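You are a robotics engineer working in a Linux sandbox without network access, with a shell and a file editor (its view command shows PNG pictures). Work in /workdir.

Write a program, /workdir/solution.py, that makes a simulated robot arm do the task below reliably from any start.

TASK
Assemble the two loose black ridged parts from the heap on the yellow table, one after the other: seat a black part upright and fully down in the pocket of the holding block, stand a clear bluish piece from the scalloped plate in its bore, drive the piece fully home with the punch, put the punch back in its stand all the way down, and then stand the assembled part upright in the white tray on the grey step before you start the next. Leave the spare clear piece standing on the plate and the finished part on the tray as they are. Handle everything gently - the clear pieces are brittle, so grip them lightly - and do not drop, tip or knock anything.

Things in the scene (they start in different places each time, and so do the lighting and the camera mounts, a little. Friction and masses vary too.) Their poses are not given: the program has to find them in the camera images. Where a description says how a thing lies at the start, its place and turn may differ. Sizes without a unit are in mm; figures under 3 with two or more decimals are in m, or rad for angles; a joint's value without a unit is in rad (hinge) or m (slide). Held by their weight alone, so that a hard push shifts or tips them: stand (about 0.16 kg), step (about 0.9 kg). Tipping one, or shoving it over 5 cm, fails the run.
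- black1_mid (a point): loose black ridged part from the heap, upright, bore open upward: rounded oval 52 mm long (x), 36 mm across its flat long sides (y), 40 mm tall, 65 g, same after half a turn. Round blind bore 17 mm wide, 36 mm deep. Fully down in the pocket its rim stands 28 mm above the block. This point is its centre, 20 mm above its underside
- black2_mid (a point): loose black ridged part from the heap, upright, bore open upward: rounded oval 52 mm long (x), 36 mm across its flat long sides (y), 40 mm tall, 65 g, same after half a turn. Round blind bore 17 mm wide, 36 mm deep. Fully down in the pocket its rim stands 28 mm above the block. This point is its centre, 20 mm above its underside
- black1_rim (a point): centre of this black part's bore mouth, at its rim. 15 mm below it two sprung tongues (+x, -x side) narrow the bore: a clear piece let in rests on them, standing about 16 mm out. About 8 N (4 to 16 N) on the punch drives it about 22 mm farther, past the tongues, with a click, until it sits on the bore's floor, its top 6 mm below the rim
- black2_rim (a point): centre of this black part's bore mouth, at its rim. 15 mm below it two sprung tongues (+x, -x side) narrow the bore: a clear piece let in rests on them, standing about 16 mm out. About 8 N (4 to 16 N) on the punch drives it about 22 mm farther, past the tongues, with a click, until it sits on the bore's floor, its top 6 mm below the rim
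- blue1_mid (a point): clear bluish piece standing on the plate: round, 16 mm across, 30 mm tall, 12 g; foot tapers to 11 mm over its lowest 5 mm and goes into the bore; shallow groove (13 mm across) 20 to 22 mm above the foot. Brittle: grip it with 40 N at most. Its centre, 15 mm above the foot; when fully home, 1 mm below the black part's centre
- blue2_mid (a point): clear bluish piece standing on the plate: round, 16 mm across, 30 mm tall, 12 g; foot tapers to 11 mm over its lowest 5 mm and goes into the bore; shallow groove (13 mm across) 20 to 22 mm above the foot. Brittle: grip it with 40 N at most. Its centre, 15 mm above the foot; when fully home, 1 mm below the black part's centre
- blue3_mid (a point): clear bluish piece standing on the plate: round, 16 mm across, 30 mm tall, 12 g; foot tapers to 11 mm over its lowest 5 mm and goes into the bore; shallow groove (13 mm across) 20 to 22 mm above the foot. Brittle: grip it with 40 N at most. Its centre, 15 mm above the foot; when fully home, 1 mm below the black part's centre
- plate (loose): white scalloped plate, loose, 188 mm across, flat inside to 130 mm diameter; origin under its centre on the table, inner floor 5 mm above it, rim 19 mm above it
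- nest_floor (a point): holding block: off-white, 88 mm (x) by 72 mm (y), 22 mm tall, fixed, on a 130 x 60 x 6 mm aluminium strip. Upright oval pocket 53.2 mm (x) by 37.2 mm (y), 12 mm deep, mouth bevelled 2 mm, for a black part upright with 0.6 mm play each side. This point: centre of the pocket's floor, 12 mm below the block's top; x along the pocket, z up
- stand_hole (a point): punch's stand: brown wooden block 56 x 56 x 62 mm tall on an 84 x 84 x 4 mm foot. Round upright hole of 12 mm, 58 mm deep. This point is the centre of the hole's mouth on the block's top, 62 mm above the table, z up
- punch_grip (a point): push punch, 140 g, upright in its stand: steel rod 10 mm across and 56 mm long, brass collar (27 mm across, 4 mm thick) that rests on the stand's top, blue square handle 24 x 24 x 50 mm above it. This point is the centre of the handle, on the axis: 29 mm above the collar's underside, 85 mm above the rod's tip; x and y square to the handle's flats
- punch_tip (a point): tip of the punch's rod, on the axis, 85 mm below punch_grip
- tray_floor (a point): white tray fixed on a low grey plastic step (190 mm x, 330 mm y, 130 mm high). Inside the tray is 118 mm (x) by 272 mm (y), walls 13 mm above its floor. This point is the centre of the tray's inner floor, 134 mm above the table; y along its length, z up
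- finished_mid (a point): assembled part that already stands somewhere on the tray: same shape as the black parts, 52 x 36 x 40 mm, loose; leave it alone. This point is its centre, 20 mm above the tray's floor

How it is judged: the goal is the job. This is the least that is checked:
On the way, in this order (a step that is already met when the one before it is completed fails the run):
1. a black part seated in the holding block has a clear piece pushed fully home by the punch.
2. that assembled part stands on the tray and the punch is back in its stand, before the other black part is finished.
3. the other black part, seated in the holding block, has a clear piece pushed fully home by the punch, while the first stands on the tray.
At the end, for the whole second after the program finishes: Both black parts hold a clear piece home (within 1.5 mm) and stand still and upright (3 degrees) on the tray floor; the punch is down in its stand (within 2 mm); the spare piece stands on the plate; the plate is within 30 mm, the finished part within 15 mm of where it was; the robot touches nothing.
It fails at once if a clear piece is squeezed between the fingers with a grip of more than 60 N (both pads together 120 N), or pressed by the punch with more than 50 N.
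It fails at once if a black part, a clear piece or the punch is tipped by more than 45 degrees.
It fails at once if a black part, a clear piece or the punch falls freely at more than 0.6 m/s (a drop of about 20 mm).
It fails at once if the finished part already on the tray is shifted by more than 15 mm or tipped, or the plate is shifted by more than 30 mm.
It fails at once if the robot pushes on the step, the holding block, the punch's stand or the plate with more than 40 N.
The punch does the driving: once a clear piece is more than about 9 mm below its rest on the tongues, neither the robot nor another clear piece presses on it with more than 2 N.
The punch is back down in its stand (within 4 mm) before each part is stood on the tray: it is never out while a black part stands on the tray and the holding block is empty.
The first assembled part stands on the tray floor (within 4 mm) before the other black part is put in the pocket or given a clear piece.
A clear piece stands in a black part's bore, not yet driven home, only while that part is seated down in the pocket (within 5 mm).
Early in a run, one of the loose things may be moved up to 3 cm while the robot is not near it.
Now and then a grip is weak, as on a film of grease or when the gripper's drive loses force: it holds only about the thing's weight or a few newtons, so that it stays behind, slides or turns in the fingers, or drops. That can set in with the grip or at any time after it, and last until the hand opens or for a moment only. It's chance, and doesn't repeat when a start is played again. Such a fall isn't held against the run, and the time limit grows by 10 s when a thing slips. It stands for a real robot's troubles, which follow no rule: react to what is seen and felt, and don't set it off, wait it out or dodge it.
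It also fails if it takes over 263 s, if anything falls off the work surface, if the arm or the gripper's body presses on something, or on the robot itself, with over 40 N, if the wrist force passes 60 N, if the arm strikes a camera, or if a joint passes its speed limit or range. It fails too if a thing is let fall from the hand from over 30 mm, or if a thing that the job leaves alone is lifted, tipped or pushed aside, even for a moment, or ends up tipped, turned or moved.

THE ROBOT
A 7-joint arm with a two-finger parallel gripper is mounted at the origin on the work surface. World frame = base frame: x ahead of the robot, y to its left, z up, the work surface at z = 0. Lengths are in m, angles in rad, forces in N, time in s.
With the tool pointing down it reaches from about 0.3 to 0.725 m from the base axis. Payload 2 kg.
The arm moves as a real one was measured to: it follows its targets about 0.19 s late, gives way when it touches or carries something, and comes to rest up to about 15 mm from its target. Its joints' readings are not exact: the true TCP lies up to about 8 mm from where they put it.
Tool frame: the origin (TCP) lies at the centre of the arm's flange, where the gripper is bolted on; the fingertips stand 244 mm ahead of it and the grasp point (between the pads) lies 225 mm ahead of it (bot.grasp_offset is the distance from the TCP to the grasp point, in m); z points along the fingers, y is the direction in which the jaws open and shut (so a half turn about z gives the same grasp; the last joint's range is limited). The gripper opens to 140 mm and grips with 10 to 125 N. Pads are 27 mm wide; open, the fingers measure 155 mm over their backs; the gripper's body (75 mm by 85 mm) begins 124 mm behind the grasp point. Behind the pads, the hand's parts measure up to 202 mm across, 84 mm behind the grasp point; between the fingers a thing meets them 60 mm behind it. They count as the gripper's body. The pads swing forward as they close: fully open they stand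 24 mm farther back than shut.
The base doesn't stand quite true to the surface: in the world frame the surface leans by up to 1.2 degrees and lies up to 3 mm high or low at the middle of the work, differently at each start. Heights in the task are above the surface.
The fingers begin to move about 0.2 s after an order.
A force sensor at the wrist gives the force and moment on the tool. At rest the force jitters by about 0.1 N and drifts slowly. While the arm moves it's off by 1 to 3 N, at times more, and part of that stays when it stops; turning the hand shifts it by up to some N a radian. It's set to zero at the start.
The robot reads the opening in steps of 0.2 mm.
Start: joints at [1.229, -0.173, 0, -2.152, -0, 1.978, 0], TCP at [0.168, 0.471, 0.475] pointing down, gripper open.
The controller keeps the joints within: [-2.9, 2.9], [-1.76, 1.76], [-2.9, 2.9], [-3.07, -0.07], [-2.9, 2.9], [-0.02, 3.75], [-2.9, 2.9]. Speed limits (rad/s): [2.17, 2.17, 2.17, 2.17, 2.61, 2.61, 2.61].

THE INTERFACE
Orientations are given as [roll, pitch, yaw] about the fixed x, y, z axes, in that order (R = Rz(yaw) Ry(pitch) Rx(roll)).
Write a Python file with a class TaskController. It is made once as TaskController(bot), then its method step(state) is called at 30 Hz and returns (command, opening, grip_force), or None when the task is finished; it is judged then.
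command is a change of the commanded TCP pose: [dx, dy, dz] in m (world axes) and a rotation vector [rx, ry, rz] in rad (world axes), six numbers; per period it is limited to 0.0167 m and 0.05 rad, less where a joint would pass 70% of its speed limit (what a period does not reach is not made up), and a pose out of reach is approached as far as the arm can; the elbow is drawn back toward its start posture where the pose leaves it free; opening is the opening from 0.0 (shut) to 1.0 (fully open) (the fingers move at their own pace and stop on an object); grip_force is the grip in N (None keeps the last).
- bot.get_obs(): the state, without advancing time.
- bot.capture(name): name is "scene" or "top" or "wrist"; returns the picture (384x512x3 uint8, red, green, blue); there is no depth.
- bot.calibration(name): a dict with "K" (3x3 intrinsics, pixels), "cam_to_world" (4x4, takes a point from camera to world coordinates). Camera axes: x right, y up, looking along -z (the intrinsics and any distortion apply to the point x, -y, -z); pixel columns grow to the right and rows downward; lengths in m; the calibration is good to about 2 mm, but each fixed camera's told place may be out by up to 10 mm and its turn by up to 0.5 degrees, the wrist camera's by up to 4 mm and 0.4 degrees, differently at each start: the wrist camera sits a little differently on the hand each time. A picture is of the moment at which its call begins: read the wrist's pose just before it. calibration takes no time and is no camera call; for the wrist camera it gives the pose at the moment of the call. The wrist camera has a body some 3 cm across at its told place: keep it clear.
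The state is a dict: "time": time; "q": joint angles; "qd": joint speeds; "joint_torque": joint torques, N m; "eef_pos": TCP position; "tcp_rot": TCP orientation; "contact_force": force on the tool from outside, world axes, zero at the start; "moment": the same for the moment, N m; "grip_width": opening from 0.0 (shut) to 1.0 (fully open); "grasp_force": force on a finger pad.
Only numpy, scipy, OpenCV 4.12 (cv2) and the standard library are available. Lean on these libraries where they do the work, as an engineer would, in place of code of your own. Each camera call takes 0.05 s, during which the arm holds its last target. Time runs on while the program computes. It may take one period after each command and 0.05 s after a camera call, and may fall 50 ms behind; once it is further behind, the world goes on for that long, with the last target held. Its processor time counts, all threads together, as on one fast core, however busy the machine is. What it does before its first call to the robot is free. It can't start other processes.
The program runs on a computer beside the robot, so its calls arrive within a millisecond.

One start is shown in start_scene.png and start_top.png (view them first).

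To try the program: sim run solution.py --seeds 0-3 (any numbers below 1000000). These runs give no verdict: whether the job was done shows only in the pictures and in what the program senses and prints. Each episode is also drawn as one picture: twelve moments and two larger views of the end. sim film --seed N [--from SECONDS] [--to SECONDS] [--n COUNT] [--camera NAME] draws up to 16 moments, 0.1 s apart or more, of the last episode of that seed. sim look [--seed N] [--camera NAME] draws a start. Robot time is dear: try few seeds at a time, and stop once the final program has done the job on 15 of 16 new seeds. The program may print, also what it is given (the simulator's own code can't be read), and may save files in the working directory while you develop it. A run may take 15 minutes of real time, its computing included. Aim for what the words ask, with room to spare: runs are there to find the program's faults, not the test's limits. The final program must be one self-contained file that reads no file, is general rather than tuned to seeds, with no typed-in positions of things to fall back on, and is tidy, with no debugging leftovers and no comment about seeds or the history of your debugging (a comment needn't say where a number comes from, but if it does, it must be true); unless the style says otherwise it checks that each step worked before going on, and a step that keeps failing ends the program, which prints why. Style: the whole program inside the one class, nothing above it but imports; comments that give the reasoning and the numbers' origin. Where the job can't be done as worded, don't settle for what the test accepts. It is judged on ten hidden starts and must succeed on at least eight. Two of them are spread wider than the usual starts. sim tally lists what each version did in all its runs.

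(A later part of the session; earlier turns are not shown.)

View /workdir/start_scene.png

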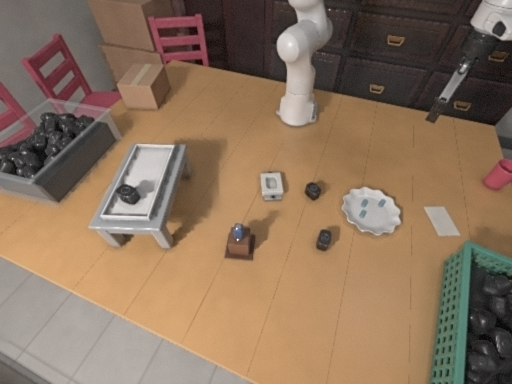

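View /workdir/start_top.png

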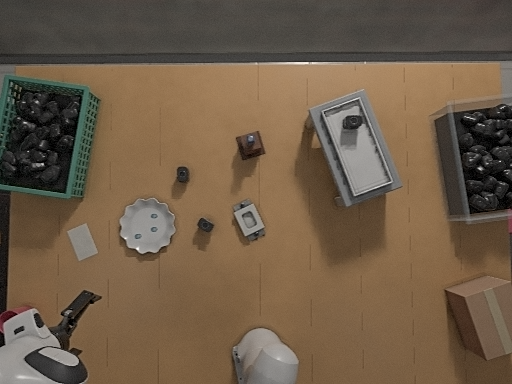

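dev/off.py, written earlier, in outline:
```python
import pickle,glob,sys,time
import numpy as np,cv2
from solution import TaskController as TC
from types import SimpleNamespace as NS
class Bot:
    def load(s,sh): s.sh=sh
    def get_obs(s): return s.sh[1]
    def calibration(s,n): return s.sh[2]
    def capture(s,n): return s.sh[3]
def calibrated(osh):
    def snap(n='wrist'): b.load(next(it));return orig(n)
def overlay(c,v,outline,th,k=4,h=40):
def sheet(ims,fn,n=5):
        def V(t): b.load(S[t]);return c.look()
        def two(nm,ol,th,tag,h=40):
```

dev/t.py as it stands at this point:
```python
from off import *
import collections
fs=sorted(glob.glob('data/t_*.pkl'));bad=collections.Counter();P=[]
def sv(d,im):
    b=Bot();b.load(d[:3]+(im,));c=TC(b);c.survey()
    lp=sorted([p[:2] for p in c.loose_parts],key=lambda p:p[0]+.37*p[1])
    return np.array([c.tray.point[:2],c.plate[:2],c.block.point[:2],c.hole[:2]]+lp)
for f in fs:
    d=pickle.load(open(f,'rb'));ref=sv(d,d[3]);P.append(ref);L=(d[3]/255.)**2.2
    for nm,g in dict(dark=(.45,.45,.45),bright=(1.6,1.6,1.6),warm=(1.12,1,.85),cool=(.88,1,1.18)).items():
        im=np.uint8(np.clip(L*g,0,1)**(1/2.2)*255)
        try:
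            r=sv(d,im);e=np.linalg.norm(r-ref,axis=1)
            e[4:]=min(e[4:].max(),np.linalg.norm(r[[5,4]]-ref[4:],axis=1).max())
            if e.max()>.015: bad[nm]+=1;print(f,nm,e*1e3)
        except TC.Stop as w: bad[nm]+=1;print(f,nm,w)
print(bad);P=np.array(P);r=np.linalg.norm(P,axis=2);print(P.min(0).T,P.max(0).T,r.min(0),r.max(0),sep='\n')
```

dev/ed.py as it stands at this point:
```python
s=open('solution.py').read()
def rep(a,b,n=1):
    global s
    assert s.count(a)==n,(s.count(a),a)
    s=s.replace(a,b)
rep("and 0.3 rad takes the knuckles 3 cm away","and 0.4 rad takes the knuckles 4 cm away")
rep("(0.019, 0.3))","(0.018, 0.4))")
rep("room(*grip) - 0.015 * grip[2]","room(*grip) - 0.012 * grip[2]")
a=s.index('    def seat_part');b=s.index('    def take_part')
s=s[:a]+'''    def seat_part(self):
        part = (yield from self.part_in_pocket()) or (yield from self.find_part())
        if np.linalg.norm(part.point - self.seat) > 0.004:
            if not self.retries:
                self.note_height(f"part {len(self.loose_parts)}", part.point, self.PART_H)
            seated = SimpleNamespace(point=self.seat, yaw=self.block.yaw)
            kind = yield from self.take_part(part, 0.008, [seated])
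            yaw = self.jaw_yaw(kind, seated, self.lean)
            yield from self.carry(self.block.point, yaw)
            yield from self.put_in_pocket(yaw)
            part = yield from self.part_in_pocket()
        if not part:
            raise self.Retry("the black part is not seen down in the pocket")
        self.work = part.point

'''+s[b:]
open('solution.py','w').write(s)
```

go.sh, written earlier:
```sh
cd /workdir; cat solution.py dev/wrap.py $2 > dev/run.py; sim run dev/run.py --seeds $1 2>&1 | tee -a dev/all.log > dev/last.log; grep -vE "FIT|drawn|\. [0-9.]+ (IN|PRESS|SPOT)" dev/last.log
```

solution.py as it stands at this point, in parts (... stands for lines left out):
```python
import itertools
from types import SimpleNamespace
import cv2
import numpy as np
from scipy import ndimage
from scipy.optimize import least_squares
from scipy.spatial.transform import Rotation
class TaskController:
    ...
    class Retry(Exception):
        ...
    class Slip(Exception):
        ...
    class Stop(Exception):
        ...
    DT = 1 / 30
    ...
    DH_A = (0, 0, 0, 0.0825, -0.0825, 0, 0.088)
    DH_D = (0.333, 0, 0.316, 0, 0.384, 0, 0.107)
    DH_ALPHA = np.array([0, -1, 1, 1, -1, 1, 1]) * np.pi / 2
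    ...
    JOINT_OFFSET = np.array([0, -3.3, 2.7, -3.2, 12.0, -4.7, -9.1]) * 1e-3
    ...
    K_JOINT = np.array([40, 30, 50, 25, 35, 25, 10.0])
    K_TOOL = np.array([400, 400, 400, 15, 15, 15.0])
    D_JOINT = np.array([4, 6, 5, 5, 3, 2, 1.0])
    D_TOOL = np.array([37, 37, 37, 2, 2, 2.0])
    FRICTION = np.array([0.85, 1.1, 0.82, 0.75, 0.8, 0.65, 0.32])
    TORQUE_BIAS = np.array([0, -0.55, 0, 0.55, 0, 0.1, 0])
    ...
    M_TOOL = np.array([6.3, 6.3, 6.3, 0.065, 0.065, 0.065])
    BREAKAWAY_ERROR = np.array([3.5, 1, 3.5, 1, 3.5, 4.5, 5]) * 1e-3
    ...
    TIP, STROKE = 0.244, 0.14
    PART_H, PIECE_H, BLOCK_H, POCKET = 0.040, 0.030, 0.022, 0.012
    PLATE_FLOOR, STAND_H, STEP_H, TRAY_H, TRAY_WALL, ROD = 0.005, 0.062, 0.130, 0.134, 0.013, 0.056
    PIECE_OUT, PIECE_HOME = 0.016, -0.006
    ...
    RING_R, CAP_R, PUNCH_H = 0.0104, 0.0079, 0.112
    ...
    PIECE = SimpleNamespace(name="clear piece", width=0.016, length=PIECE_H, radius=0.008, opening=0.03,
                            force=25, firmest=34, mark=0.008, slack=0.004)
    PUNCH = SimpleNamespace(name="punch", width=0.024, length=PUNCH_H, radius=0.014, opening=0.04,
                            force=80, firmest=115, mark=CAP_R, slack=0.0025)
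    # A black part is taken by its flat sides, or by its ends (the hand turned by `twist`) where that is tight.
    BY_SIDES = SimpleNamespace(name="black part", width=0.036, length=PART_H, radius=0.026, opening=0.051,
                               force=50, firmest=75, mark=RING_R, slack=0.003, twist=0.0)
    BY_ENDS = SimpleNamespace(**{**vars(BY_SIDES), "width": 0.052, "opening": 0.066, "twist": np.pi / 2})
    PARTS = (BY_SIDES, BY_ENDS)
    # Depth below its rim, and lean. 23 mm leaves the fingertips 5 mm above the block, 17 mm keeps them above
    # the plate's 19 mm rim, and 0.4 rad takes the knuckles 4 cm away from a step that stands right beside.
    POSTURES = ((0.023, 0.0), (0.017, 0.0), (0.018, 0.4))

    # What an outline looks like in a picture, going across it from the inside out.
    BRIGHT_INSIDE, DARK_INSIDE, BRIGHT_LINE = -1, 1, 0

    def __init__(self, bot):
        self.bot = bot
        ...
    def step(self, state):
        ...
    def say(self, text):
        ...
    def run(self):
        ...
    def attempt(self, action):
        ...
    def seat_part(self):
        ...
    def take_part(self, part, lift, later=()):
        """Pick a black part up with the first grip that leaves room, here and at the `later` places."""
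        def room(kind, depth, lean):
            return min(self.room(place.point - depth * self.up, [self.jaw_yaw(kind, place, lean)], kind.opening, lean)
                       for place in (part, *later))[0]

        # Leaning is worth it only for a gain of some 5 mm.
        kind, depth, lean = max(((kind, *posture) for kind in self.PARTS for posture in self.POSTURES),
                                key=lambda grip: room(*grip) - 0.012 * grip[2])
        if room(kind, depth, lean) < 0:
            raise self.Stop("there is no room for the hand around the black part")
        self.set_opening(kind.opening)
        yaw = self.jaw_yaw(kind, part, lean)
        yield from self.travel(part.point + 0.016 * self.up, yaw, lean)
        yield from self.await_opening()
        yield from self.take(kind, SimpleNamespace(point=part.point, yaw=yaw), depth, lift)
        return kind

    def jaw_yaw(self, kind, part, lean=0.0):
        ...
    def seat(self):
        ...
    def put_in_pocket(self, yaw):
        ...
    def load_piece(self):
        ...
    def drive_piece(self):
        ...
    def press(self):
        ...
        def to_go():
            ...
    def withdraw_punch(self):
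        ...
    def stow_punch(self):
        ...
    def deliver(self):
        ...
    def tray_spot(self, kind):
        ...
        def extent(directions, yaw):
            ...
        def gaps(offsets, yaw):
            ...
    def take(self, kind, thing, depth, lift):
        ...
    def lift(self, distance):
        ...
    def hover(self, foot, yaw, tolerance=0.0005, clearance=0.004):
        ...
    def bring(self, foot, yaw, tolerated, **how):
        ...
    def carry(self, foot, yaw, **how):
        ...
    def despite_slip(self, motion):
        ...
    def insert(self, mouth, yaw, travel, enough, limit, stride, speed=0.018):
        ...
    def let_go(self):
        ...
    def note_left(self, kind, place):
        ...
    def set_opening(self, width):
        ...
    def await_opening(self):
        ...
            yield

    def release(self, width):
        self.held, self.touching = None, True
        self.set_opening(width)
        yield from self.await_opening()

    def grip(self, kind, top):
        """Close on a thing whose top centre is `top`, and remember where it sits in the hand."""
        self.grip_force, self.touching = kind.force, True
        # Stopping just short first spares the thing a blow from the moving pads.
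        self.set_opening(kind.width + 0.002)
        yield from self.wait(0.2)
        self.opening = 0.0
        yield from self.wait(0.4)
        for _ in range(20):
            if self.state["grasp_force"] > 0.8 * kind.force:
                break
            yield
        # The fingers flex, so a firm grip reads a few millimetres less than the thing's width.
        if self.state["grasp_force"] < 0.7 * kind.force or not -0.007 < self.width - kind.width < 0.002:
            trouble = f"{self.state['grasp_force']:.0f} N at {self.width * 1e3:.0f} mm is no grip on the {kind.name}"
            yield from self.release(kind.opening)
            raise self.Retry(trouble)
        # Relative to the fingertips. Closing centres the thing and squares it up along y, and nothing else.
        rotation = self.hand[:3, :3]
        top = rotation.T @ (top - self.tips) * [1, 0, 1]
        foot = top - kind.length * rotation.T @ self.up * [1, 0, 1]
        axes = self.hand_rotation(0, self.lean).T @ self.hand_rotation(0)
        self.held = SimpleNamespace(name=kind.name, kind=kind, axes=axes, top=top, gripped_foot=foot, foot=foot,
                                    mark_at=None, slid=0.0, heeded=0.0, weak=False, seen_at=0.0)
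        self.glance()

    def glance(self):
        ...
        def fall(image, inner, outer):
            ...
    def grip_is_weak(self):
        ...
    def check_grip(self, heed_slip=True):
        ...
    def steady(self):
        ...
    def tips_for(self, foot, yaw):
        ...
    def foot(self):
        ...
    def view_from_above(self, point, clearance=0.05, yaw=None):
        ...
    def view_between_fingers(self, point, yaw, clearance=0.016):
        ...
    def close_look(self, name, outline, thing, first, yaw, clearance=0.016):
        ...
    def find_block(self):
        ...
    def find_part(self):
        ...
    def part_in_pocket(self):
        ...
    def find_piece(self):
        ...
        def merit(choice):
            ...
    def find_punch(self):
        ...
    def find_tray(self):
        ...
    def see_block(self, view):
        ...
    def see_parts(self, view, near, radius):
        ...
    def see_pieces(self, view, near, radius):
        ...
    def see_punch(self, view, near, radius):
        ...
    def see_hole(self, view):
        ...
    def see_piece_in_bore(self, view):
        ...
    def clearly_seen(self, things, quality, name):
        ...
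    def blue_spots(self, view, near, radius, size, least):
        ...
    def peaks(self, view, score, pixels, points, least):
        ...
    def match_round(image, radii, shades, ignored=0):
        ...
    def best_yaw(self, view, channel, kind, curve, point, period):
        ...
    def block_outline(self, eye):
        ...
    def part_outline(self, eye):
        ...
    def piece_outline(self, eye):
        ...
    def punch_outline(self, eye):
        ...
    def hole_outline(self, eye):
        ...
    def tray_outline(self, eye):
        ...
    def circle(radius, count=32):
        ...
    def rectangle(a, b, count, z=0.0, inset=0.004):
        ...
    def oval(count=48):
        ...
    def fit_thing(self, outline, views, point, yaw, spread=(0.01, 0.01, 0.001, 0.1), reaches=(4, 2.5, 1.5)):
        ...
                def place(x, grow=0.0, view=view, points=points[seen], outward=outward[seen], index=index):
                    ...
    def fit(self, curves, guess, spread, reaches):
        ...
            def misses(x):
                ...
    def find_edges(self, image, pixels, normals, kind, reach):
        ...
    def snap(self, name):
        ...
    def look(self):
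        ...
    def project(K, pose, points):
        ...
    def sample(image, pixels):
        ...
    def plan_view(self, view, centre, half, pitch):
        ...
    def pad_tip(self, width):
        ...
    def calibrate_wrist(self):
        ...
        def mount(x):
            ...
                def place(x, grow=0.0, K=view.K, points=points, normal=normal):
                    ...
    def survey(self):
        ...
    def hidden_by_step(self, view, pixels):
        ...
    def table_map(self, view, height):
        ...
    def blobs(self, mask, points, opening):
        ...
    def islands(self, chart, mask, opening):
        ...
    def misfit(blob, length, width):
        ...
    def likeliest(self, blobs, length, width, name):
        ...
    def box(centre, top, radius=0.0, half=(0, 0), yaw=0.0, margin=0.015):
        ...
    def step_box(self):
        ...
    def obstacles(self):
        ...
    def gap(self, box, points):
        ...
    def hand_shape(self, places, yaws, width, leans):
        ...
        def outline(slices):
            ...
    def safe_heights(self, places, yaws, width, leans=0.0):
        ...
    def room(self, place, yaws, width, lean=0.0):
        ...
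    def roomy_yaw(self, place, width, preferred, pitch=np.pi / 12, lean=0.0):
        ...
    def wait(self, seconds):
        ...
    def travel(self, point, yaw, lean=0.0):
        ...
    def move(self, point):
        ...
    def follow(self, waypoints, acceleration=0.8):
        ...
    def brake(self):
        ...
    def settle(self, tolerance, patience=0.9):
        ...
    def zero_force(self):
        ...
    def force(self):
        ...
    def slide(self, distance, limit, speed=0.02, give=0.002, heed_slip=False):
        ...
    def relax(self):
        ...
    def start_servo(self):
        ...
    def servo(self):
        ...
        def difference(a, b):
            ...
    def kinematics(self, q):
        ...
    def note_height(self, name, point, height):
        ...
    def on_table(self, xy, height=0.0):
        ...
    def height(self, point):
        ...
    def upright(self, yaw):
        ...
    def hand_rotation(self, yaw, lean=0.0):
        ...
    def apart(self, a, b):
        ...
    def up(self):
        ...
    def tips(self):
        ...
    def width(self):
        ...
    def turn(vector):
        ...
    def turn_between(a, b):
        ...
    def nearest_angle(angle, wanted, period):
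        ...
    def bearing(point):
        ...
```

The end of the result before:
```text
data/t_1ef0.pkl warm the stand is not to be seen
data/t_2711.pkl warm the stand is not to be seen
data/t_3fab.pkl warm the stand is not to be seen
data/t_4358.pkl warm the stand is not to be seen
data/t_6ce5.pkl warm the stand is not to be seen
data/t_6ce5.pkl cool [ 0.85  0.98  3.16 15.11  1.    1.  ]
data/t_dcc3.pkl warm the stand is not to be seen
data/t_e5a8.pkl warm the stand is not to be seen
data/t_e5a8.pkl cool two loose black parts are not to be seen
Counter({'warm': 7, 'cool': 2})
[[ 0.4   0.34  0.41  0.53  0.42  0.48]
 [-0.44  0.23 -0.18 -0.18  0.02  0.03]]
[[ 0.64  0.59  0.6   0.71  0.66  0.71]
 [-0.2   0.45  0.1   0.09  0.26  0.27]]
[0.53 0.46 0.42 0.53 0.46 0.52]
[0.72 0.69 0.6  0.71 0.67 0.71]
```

```bash
cd /workdir && cat > dev/t.py <<'E'
from off import *
fs=sorted(glob.glob('data/t_*.pkl'));rows=[];ims=[]
for f in fs:
    d=pickle.load(open(f,'rb'));b=Bot();b.load(d);c=TC(b);c.survey();v=c.snap('top')
    px,P=c.plan_view(v,c.on_table(c.plate,.005),.05,.002);w=np.median(c.sample(v.image,px).reshape(-1,3),0)
    ch=c.table_map(v,.02);m=np.linalg.norm(ch.points[...,:2]-c.hole[:2],axis=2);st=(m<.035)&(m>.02)
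    t=np.median(c.sample(v.image,ch.pixels)[ch.wood],0)
    rows.append([*(w/w[1])[[0,2]]**2.2,w[1],*(t/t[1])[[0,2]]**2.2,*np.percentile(ch.hue[st],[50,80]),*np.percentile(ch.shade[st],[50,90])])
    if f[7:11] in('1ef0','2711','6ce5','e5a8'):
        for g in((1,1,1),(1.12,1,.85),(.88,1,1.18)):
            b.load(d[:3]+(np.uint8(np.clip((d[3]/255.)**2.2*g,0,1)**(1/2.2)*255),));v=c.snap('top');ch=c.table_map(v,.02)
            r,k=np.unravel_index(m.argmin(),m.shape);sl=np.s_[r-50:r+50,max(k-50,0):max(k-50,0)+100]
            if ch.hue[sl].shape!=(100,100): sl=np.s_[r-50:r+50,-100:]
            ims+=[c.sample(v.image,ch.pixels)[sl][...,::-1].clip(0,255).astype(np.uint8),np.dstack([np.uint8(np.clip((ch.hue[sl]-.4)*300,0,255))]*3),np.dstack([np.uint8((ch.hue[sl]<.78)&(ch.shade[sl]<.9))*255,np.uint8(ch.wood[sl])*100,np.uint8(ch.hue[sl]*0)])]
rows=np.array(rows);print(rows.min(0),rows.mean(0),rows.max(0),sep='\n');sheet([cv2.resize(i,None,fx=1.6,fy=1.6) for i in ims],'pics/a.png',9)
E
timeout 900 python3 dev/t.py
```

View /workdir/pics/a.png

```text
[  0.98   0.88 133.21   1.64   0.46   0.6    0.63   0.51   0.75]
[  1.02   0.96 149.11   1.69   0.47   0.66   0.69   0.66   0.81]
[  1.06   1.   162.71   1.73   0.49   0.78   0.86   0.75   0.99]
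```

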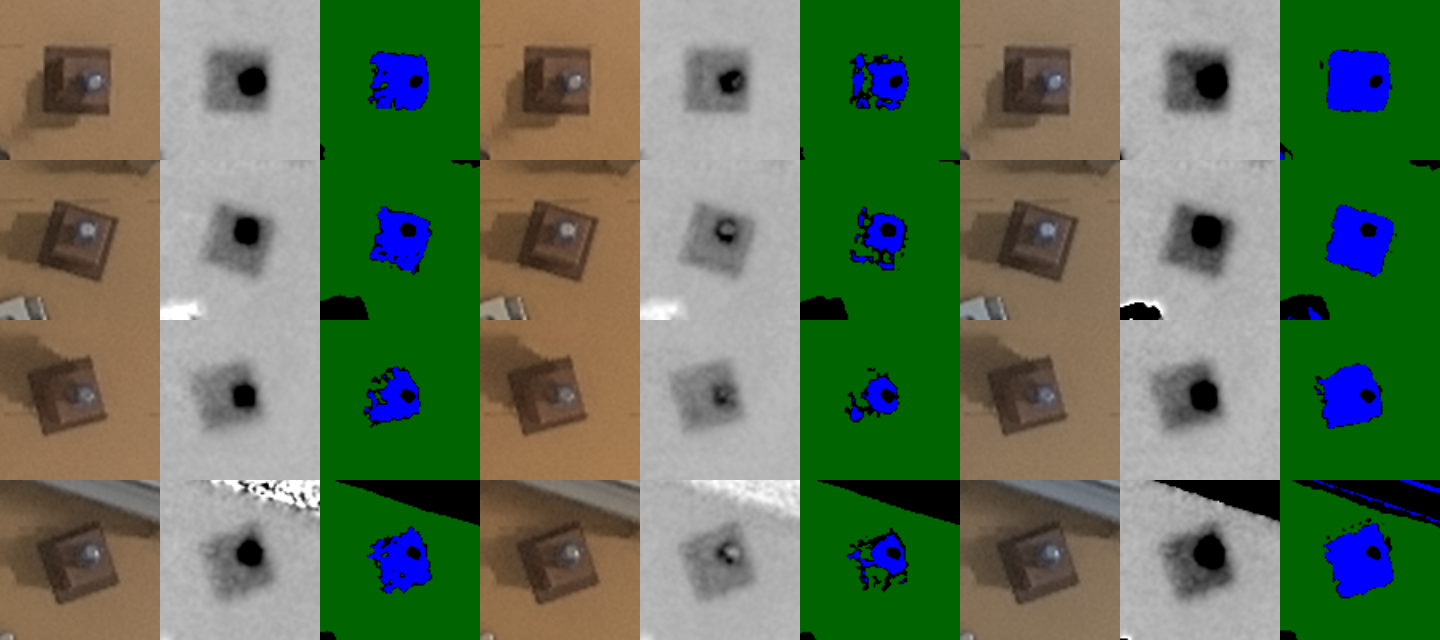

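```bash
cd /workdir && cp solution.py dev/old_solution.py && sed -i 's/(chart.hue < 0.78) \& (chart.shade < 0.9), 7), 0.08, 0.078, "stand")/(chart.hue < 0.87) \& (chart.shade < 1), 7), 0.088, 0.086, "stand")/' solution.py && cat > dev/t.py <<'E'
from off import *
from old_solution import TaskController as OLD
import collections
fs=sorted(glob.glob('data/t_*.pkl'));bad=collections.Counter();M=[]
def sv(T,d,im):
    b=Bot();b.load(d[:3]+(im,));c=T(b);o=c.likeliest
    def lk(bl,l,w,n):
        if n=='stand' and T is TC:
            s=sorted(bl,key=lambda x:c.misfit(x,l,w));M.append((s[0].length*1e3,s[0].width*1e3,c.misfit(s[0],l,w),c.misfit(s[1],l,w) if len(s)>1 else 9))
        return o(bl,l,w,n)
    c.likeliest=lk;c.survey()
    lp=sorted([p[:2] for p in c.loose_parts],key=lambda p:p[0]+.37*p[1])
    return np.array([c.tray.point[:2],c.plate[:2],c.block.point[:2],c.hole[:2]]+lp)
for f in fs:
    d=pickle.load(open(f,'rb'));ref=sv(OLD,d,d[3]);L=(d[3]/255.)**2.2
    for nm,g in dict(same=(1,1,1),dark=(.45,.45,.45),bright=(1.6,1.6,1.6),warm=(1.12,1,.85),cool=(.88,1,1.18)).items():
        im=np.uint8(np.clip(L*g,0,1)**(1/2.2)*255+.5)
        try:
            r=sv(TC,d,im);e=np.linalg.norm(r-ref,axis=1)
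            e[4:]=min(e[4:].max(),np.linalg.norm(r[[5,4]]-ref[4:],axis=1).max())
            if e.max()>.012: bad[nm]+=1;print(f,nm,e*1e3)
        except TC.Stop as w: bad[nm]+=1;print(f,nm,w)
print(bad);M=np.array(M);print(np.percentile(M,[0,5,50,95,100],axis=0))
E
timeout 900 python3 dev/t.py
```

```text
data/t_6ce5.pkl same [ 0.    0.    0.   15.08  0.    0.  ]
data/t_6ce5.pkl dark [ 0.    0.    0.45 15.26  0.9   0.9 ]
data/t_6ce5.pkl bright [ 0.    0.    0.   15.15  0.89  0.89]
data/t_6ce5.pkl warm [ 0.37  0.43  2.28 15.68  1.    1.  ]
data/t_6ce5.pkl cool [ 0.4   0.98  3.14 15.27  1.    1.  ]
data/t_d6d7.pkl cool [32.39  0.53  0.18  0.05  0.71  0.71]
data/t_e5a8.pkl cool two loose black parts are not to be seen
Counter({'cool': 3, 'same': 1, 'dark': 1, 'bright': 1, 'warm': 1})
[[78.   75.63  0.    0.5 ]
 [81.38 78.86  0.01  1.56]
 [85.45 83.15  0.07  2.74]
 [90.07 87.38  0.16  9.  ]
 [93.96 90.    0.24  9.  ]]
```

```bash
cd /workdir && cat > dev/ed.py <<'E'
s=open('solution.py').read()
a=s.index('        self.grip_force, self.touching = kind.force, True');b=s.index('        # Relative to the fingertips. Closing')
s=s[:a]+'''        self.grip_force, self.touching = kind.force, True
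        for last_try in (False, False, True):
            yield from self.close_on(kind)
            # The fingers flex, so a firm grip reads a few millimetres less than the thing's width.
            fits = -0.007 < self.width - kind.width < 0.002
            if fits and self.state["grasp_force"] > 0.7 * kind.force:
                break
            trouble = f"{self.state['grasp_force']:.0f} N at {self.width * 1e3:.0f} mm is no grip on the {kind.name}"
            yield from self.release(kind.opening)
            if last_try or not fits:
                raise self.Retry(trouble)
            self.say(f"{trouble}; closing again")
'''+s[b:]
s=s.replace('''    def grip(self, kind, top):
''','''    def close_on(self, kind):
        # Stopping just short first spares the thing a blow from the moving pads.
        self.set_opening(kind.width + 0.002)
        yield from self.wait(0.2)
        self.opening = 0.0
        yield from self.wait(0.4)
        for _ in range(20):
            if self.state["grasp_force"] > 0.8 * kind.force:
                return
            yield

    def grip(self, kind, top):
''')
open('solution.py','w').write(s)
E
python3 dev/ed.py; awk 'length>120' solution.py; python3 - <<'E'
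import re,ast
s=open('/workdir/solution.py').read()
t=ast.parse(s)
c=[n for n in t.body if isinstance(n,ast.ClassDef)][0]
names=[n.name for n in c.body if isinstance(n,(ast.FunctionDef,ast.ClassDef))]
for n in c.body:
    if isinstance(n,ast.Assign): names+=[x.id for x in ast.walk(n.targets[0]) if isinstance(x,ast.Name)]
print([n for n in names if len(re.findall(r'\b%s\b'%n,s))<2],[type(n).__name__ for n in t.body])
print([a for a in set(re.findall(r'self\.(\w+)',s)) if len(re.findall(r'\b%s\b'%a,s))<2])
E
grep -niE "seed|debug|todo" solution.py; cp solution.py dev/v5_solution.py; sim run solution.py --seeds 200-203
```

```text
['__init__'] ['Import', 'ImportFrom', 'Import', 'Import', 'ImportFrom', 'ImportFrom', 'ImportFrom', 'ClassDef']
[]
seed 200: ran (161.28 s, 0.2 s of it while the program computed)
  peaks (forces smoothed over 0.04 s; joint_speed as a share of its limit): {'wrist_N': 14.47, 'joint_speed': 0.43}
  printed:
    [ 160.0 s] both parts are assembled and stand on the tray
seed 201: ran (151.83 s, 0.22 s of it while the program computed)
  peaks (forces smoothed over 0.04 s; joint_speed as a share of its limit): {'wrist_N': 14.24, 'joint_speed': 0.42}
  printed:
    [ 150.5 s] both parts are assembled and stand on the tray
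seed 202: ran (153.9 s, 0.23 s of it while the program computed)
  peaks (forces smoothed over 0.04 s; joint_speed as a share of its limit): {'wrist_N': 12.67, 'joint_speed': 0.51}
  printed:
    [ 152.6 s] both parts are assembled and stand on the tray
seed 203: ran (163.02 s, 0.23 s of it while the program computed)
  peaks (forces smoothed over 0.04 s; joint_speed as a share of its limit): {'wrist_N': 12.87, 'joint_speed': 0.44}
  printed:
    [ 107.7 s] the clear piece slips: 12 N, slid 0 mm
    [ 108.7 s] the clear piece did not come up with the fingers; looking again
    [ 161.7 s] both parts are assembled and stand on the tray
seed 200 drawn, picture: /workdir/pics/film_87_200.png
seed 201 drawn, picture: /workdir/pics/film_87_201.png
seed 202 drawn, picture: /workdir/pics/film_87_202.png
seed 203 drawn, picture: /workdir/pics/film_87_203.png
4 run
```

```bash
cd /workdir && cat > dev/ends.py <<'E'
import sys,glob,os,cv2,numpy as np
ims=[]
for s in sys.argv[1:]:
    f=max(glob.glob(f'/workdir/pics/film_*_{s}.png'),key=os.path.getmtime);im=cv2.imread(f)
    e=np.hstack([im[675:,130:480],im[675:,600:],cv2.resize(im[495:625,950:1160],(300,186))[:,:0].repeat(1,0) if 0 else np.zeros((450,0,3),np.uint8)]);cv2.putText(e,s,(5,40),0,1,(0,255,0),2);ims.append(e)
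while len(ims)%2: ims.append(ims[0]*0)
cv2.imwrite('/workdir/pics/e.png',np.vstack([np.hstack(ims[i:i+2]) for i in range(0,len(ims),2)]))
E
python3 dev/ends.py 200 201 202 203
```

View /workdir/pics/e.png

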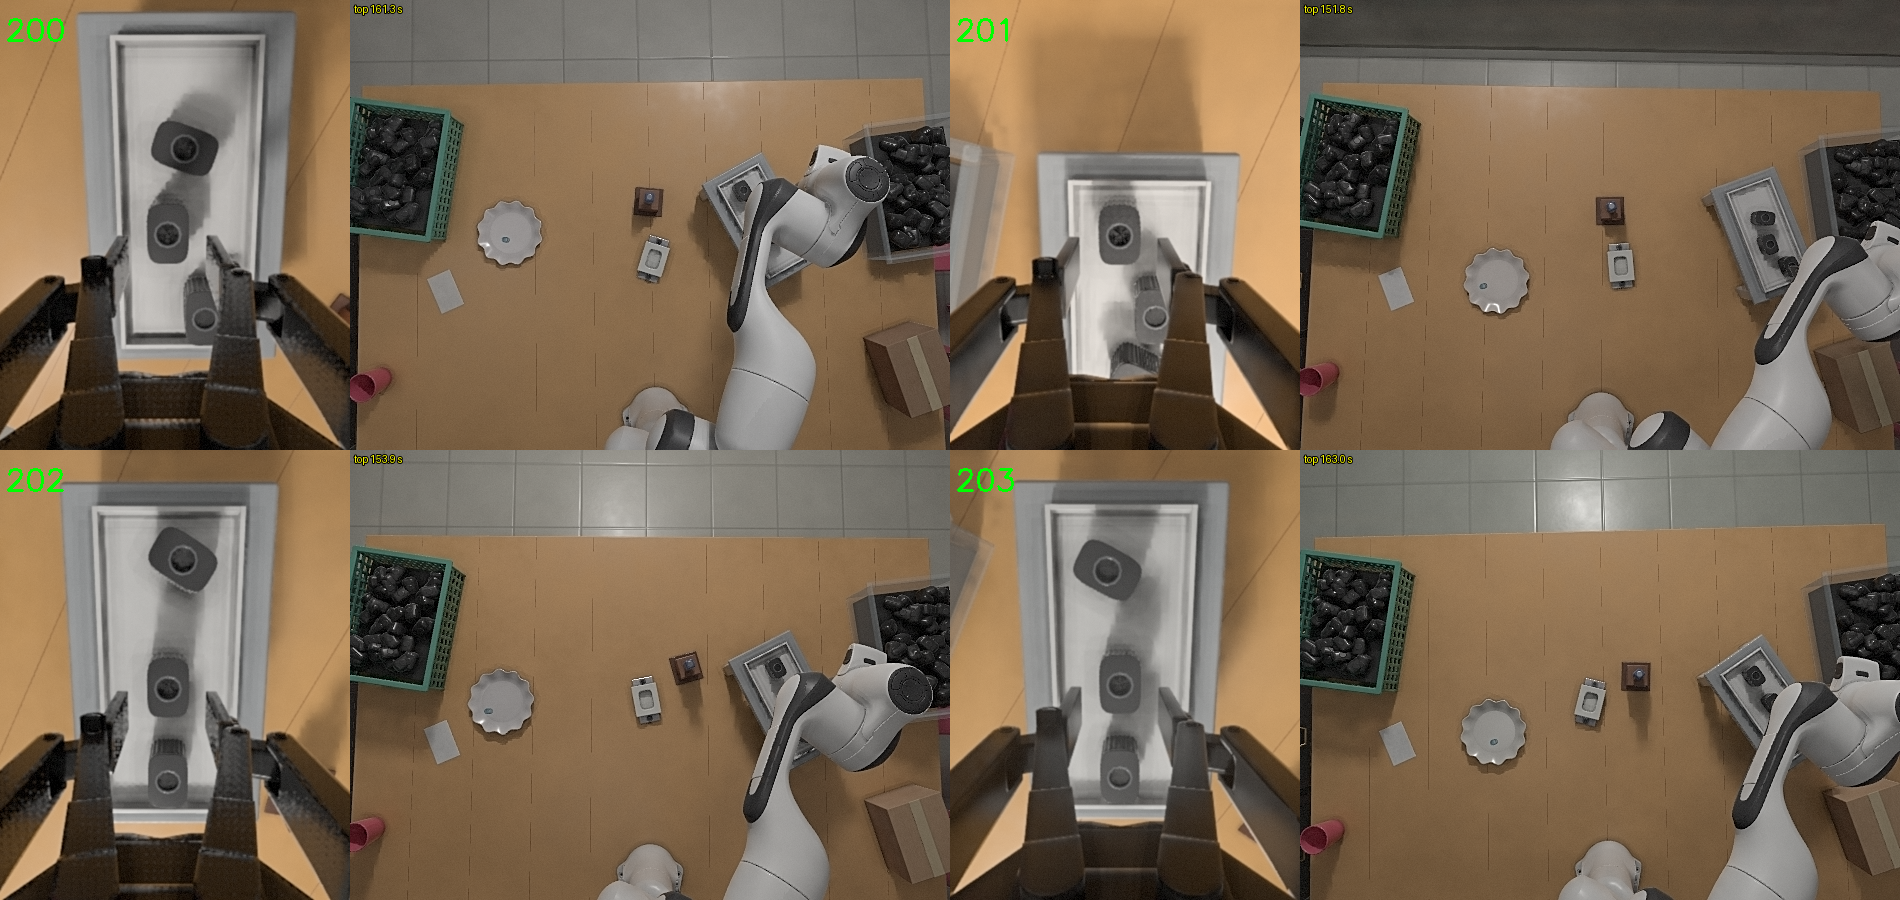

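```bash
cd /workdir && bash dev/go.sh 131,105; grep -E "TAKE black|SPOT| IN |PRESS|deliver|in_pocket" dev/last.log
```

```text
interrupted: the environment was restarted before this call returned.
```

Call bash:
```json
{"restart": true}
```

```bash
cd /workdir; cmp solution.py dev/v5_solution.py && echo same; cat dev/last.log | grep -vE "FIT" | tail -30; timeout 30 sim tally | tail -7; ls -lt --time-style=full-iso pics | head -10; ls -l --time-style=full-iso dev/v5_solution.py dev/run.py dev/last.log; pgrep -af "sim run"
```

```text
same
version 9, dev/probe1.py: 40 runs, on seeds 100-139; peak wrist force 0 N, highest fall 0 mm, largest shift of a thing to be left alone 0 mm
version 10, dev/run.py: 4 runs, on seeds 22,110,114,131; peak wrist force 14 N, highest fall 1 mm, largest shift of a thing to be left alone 0 mm
version 11, dev/run.py: 1 runs, on seeds 131; peak wrist force 13 N, highest fall 1 mm, largest shift of a thing to be left alone 0 mm
version 12, dev/run.py: 1 runs, on seeds 111; peak wrist force 13 N, highest fall 4 mm, largest shift of a thing to be left alone 0 mm
version 13, dev/run.py: 1 runs, on seeds 100; peak wrist force 14 N, highest fall 2 mm, largest shift of a thing to be left alone 0 mm
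version 14, solution.py as it stands: 4 runs, on seeds 200-203; peak wrist force 14 N, highest fall 1 mm, largest shift of a thing to be left alone 0 mm
version 15, dev/run.py: 2 runs, on seeds 105,131; peak wrist force 13 N, highest fall 1 mm, largest shift of a thing to be left alone 0 mm
total 79336
-rw-r--r-- 1 agent agent 2799559 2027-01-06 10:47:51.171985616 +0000 e.png
-rw-r--r-- 1 agent agent 1823025 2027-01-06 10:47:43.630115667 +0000 film_87_203.png
-rw-r--r-- 1 agent agent 1847600 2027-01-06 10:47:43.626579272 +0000 film_87_202.png
-rw-r--r-- 1 agent agent 1849011 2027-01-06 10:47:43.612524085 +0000 film_87_201.png
-rw-r--r-- 1 agent agent 1839664 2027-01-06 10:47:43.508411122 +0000 film_87_200.png
-rw-r--r-- 1 agent agent  635617 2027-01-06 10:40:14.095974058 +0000 a.png
-rw-r--r-- 1 agent agent 1824693 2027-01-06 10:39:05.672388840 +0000 film_83_100.png
-rw-r--r-- 1 agent agent 1857655 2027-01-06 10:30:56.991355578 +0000 film_82_111.png
-rw-r--r-- 1 agent agent 1098370 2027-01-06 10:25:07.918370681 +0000 part_1_131.png
-rw-r--r-- 1 agent agent     0 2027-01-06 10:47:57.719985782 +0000 dev/last.log
-rw-r--r-- 1 agent agent 81366 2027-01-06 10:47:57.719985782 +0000 dev/run.py
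-rw-r--r-- 1 agent agent 78354 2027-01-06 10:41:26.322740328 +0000 dev/v5_solution.py
```

```bash
cd /workdir && (nohup timeout 480 sim run solution.py --seeds 204-207 > dev/final2.log 2>&1 &) ; nproc; ls -lt --time-style=full-iso data | head -4; timeout 60 python3 - <<'E'
import pickle,glob,os
for f in sorted(glob.glob('data/r_*.pkl'),key=os.path.getmtime)[-2:]:
    try:
        log,shots,said=pickle.load(open(f,'rb'));print(f,log[-1][0]['time'])
        for t,x in said:
            if not x.startswith('FIT'): print('  %.1f %s'%(t,x))
    except Exception as e: print(f,e)
E
```

```text
4
total 945776
-rw-r--r-- 1 agent agent 33682192 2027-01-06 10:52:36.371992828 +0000 r_4ded.pkl
-rw-r--r-- 1 agent agent 47380383 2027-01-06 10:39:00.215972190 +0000 r_3fab.pkl
-rw-r--r-- 1 agent agent 36997302 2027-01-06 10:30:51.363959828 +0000 r_e842.pkl
data/r_3fab.pkl 215.6417
  19.1 TAKE black part w 36 depth 23 yaw 0.05 lean 0.0 room 12
  23.6 the black part slips: 8 N, slid -0 mm
  27.5 IN black part [  0.5  -0.1 -11.2] slid 0.6
  34.6 TAKE clear piece w 16 depth 13 yaw 0.70 lean 0.0 room -74
  39.9 the clear piece slips: 8 N, slid -0 mm
  43.7 the clear piece is set down for a fresh grip; looking again
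  47.0 TAKE clear piece w 16 depth 13 yaw 0.03 lean 0.0 room 12
  54.2 IN clear piece [ -0.1   0.2 -15. ] slid -1.0
  61.4 TAKE punch w 24 depth 47 yaw 0.60 lean 0.0 room 12
  68.3 the punch slips: 8 N, slid -0 mm
  75.7 IN punch [  0.4  -0.1 -56. ] slid 0.0
  77.3 the clear piece is not home yet; looking again
  81.2 TAKE punch w 24 depth 47 yaw 0.59 lean 0.0 room 12
  91.2 PRESS [ 0.2 -0.5 -7.2] F 11.4
  100.0 IN punch [  0.3  -0.  -56.1] slid 0.0
  112.0 TAKE black part w 36 depth 23 yaw -0.47 lean 0.0 room 12
  115.4 SPOT [72. 16.] others [[-30.0, -11.0]]
  116.0 the black part slips: 8 N, slid 0 mm
  120.2 IN black part [  0.5  -0.1 -12. ] slid 0.6
  121.3 the black part is set down for a fresh grip; looking again
  123.0 TAKE black part w 36 depth 23 yaw -0.45 lean 0.0 room 12
  126.5 SPOT [72. 16.] others [[-30.0, -11.0]]
  137.7 TAKE black part w 36 depth 23 yaw 0.17 lean 0.0 room 12
  146.1 IN black part [  0.4  -0.2 -11.5] slid 0.2
  153.0 TAKE clear piece w 16 depth 13 yaw 0.70 lean 0.0 room -65
  161.7 IN clear piece [ -0.2   0.1 -14.9] slid -1.0
  169.0 TAKE punch w 24 depth 47 yaw 0.60 lean 0.0 room 12
  172.2 the punch slips: 52 N, slid 0 mm
  173.4 the punch did not come up with the fingers; looking again
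  177.3 TAKE punch w 24 depth 47 yaw 0.60 lean 0.0 room 12
  187.4 PRESS [ 0.3 -0.6 -7.6] F 12.4
  187.8 the punch slips: 3 N, slid -0 mm
  188.6 the punch slips: 0 N, slid 9 mm
  199.7 IN punch [  0.2   0.  -53.7] slid 0.4
  204.4 TAKE black part w 36 depth 23 yaw -0.47 lean 0.0 room 12
  207.9 SPOT [-96.  16.] others [[-30.0, -10.0], [73.0, 16.0]]
  215.6 both parts are assembled and stand on the tray
data/r_4ded.pkl 144.375
  13.3 TAKE black part w 36 depth 23 yaw 0.71 lean 0.0 room 12
  21.2 IN black part [  0.7  -0.2 -12.7] slid -0.8
  27.3 TAKE clear piece w 16 depth 13 yaw 0.63 lean 0.0 room -64
  35.3 IN clear piece [  0.   -0.1 -14.4] slid -1.0
  40.7 TAKE punch w 24 depth 47 yaw -0.15 lean 0.0 room 12
  50.6 PRESS [ 0.5  0.2 -7.2] F 12.8
  58.0 IN punch [  0.5  -0.2 -56.1] slid 0.0
  70.8 TAKE black part w 36 depth 23 yaw 0.01 lean 0.0 room 12
  74.3 SPOT [68. 16.] others [[-63.0, -1.0]]
  86.2 TAKE black part w 36 depth 23 yaw -0.06 lean 0.0 room 12
  93.5 IN black part [  0.5  -0.1 -11.8] slid -0.2
  99.6 TAKE clear piece w 16 depth 13 yaw 0.63 lean 0.0 room -65
  107.6 IN clear piece [  0.1  -0.  -14.3] slid -0.4
  112.9 TAKE punch w 24 depth 47 yaw -0.13 lean 0.0 room 12
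  122.3 PRESS [ 0.8  0.4 -7. ] F 10.8
  129.8 IN punch [  0.6  -0.1 -56.1] slid 0.0
  133.6 TAKE black part w 36 depth 23 yaw -0.01 lean 0.0 room 12
  137.1 SPOT [  0. -16.] others [[-63.0, -1.0], [69.0, 15.0]]
  144.4 both parts are assembled and stand on the tray
```

```bash
cd /workdir && for i in $(seq 1 235); do pgrep -f "seeds 204-20[7]" >/dev/null || break; sleep 2; done; cat dev/final2.log; (nohup timeout 440 sim run solution.py --seeds 131,208,209 > dev/final3.log 2>&1 &); timeout 20 python3 dev/ends.py 204 205 206 207
```

View /workdir/pics/e.png

```text
seed 204: ran (157.5 s, 0.22 s of it while the program computed)
  peaks (forces smoothed over 0.04 s; joint_speed as a share of its limit): {'wrist_N': 14.13, 'joint_speed': 0.52}
  printed:
    [  72.7 s] the black part slips: 22 N, slid 0 mm
    [  73.8 s] the black part did not come up with the fingers; looking again
    [  78.2 s] the black part slips: 11 N, slid 0 mm
    [  79.5 s] the black part did not come up with the fingers; looking again
    [ 156.2 s] both parts are assembled and stand on the tray
seed 205: ran (185.31 s, 0.23 s of it while the program computed)
  peaks (forces smoothed over 0.04 s; joint_speed as a share of its limit): {'wrist_N': 14.16, 'joint_speed': 0.44}
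  printed:
    [  52.9 s] the punch slips: 29 N, slid 0 mm
    [  54.2 s] the punch did not come up with the fingers; looking again
    [  62.7 s] the punch slips: 27 N, slid 0 mm
    [  64.0 s] the punch did not come up with the fingers; looking again
    [ 184.0 s] both parts are assembled and stand on the tray
Traceback (most recent call last):
  File "/workdir/dev/ends.py", line 4, in <module>
    f=max(glob.glob(f'/workdir/pics/film_*_{s}.png'),key=os.path.getmtime);im=cv2.imread(f)
ValueError: max() iterable argument is empty
```

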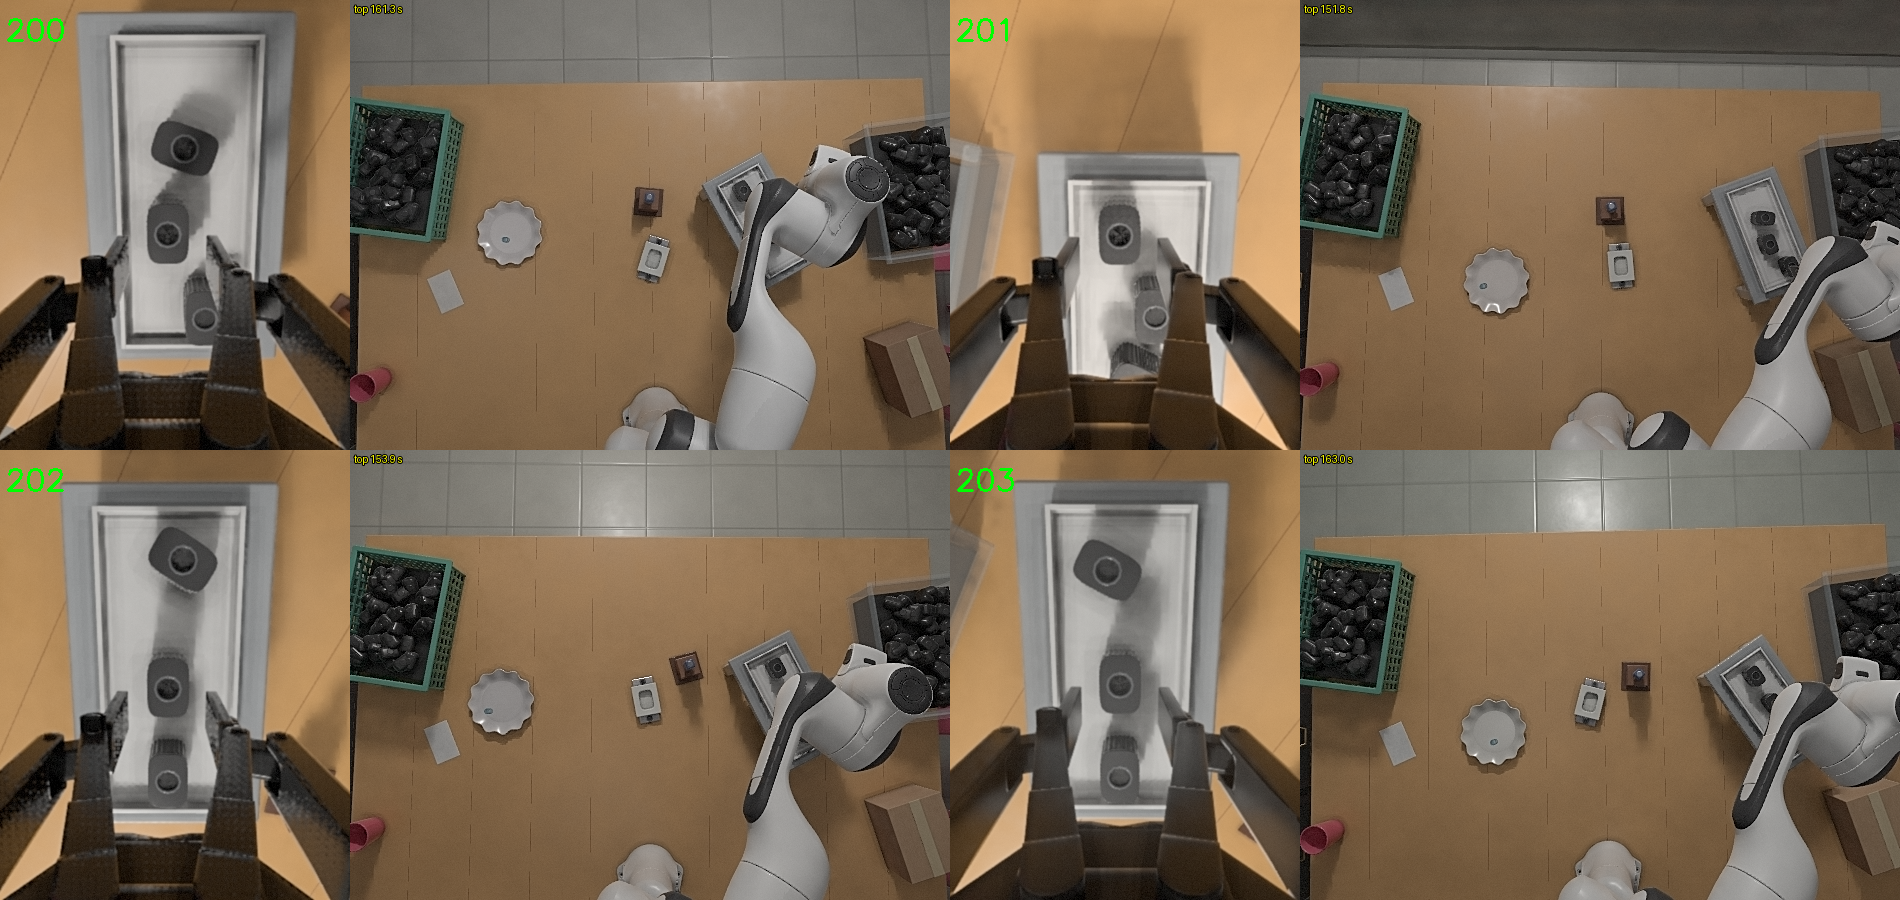

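```bash
cd /workdir && while [ $(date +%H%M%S) -lt 111000 ]; do grep -q "^seed 131" dev/final3.log && { sleep 5; break; }; pgrep -f "seeds 131,20[8]" >/dev/null || break; sleep 2; done; cat dev/final3.log; timeout 15 sim tally | tail -3; cmp solution.py dev/v5_solution.py && echo same
```

```text
version 13, dev/run.py: 1 runs, on seeds 100; peak wrist force 14 N, highest fall 2 mm, largest shift of a thing to be left alone 0 mm
version 14, solution.py as it stands: 10 runs, on seeds 200-209; peak wrist force 15 N, highest fall 1 mm, largest shift of a thing to be left alone 0 mm
version 15, dev/run.py: 2 runs, on seeds 105,131; peak wrist force 13 N, highest fall 1 mm, largest shift of a thing to be left alone 0 mm
same
```

```bash
cd /workdir && cat dev/final3.log; if grep -A12 "^seed 131" dev/final3.log | sed '/^seed 208/,$d' | grep -q "both parts are assembled"; then echo "131 confirmed, file kept"; else sed -i 's/and 0.4 rad takes the knuckles 4 cm away/and 0.3 rad takes the knuckles 3 cm away/; s/(0.018, 0.4))/(0.019, 0.3))/; s/room(\*grip) - 0.012 \* grip\[2\]/room(*grip) - 0.015 * grip[2]/' solution.py; echo "lean set back"; fi; diff dev/v5_solution.py solution.py; timeout 15 python3 -c "import solution; print(solution.TaskController(None).POSTURES)"; pkill -f "seeds 131,20[8]"
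```

```text
lean set back
76,77c76,77
<     # the plate's 19 mm rim, and 0.4 rad takes the knuckles 4 cm away from a step that stands right beside.
<     POSTURES = ((0.023, 0.0), (0.017, 0.0), (0.018, 0.4))
---
>     # the plate's 19 mm rim, and 0.3 rad takes the knuckles 3 cm away from a step that stands right beside.
>     POSTURES = ((0.023, 0.0), (0.017, 0.0), (0.019, 0.3))
175c175
<                                 key=lambda grip: room(*grip) - 0.012 * grip[2])
---
>                                 key=lambda grip: room(*grip) - 0.015 * grip[2])
((0.023, 0.0), (0.017, 0.0), (0.019, 0.3))
```

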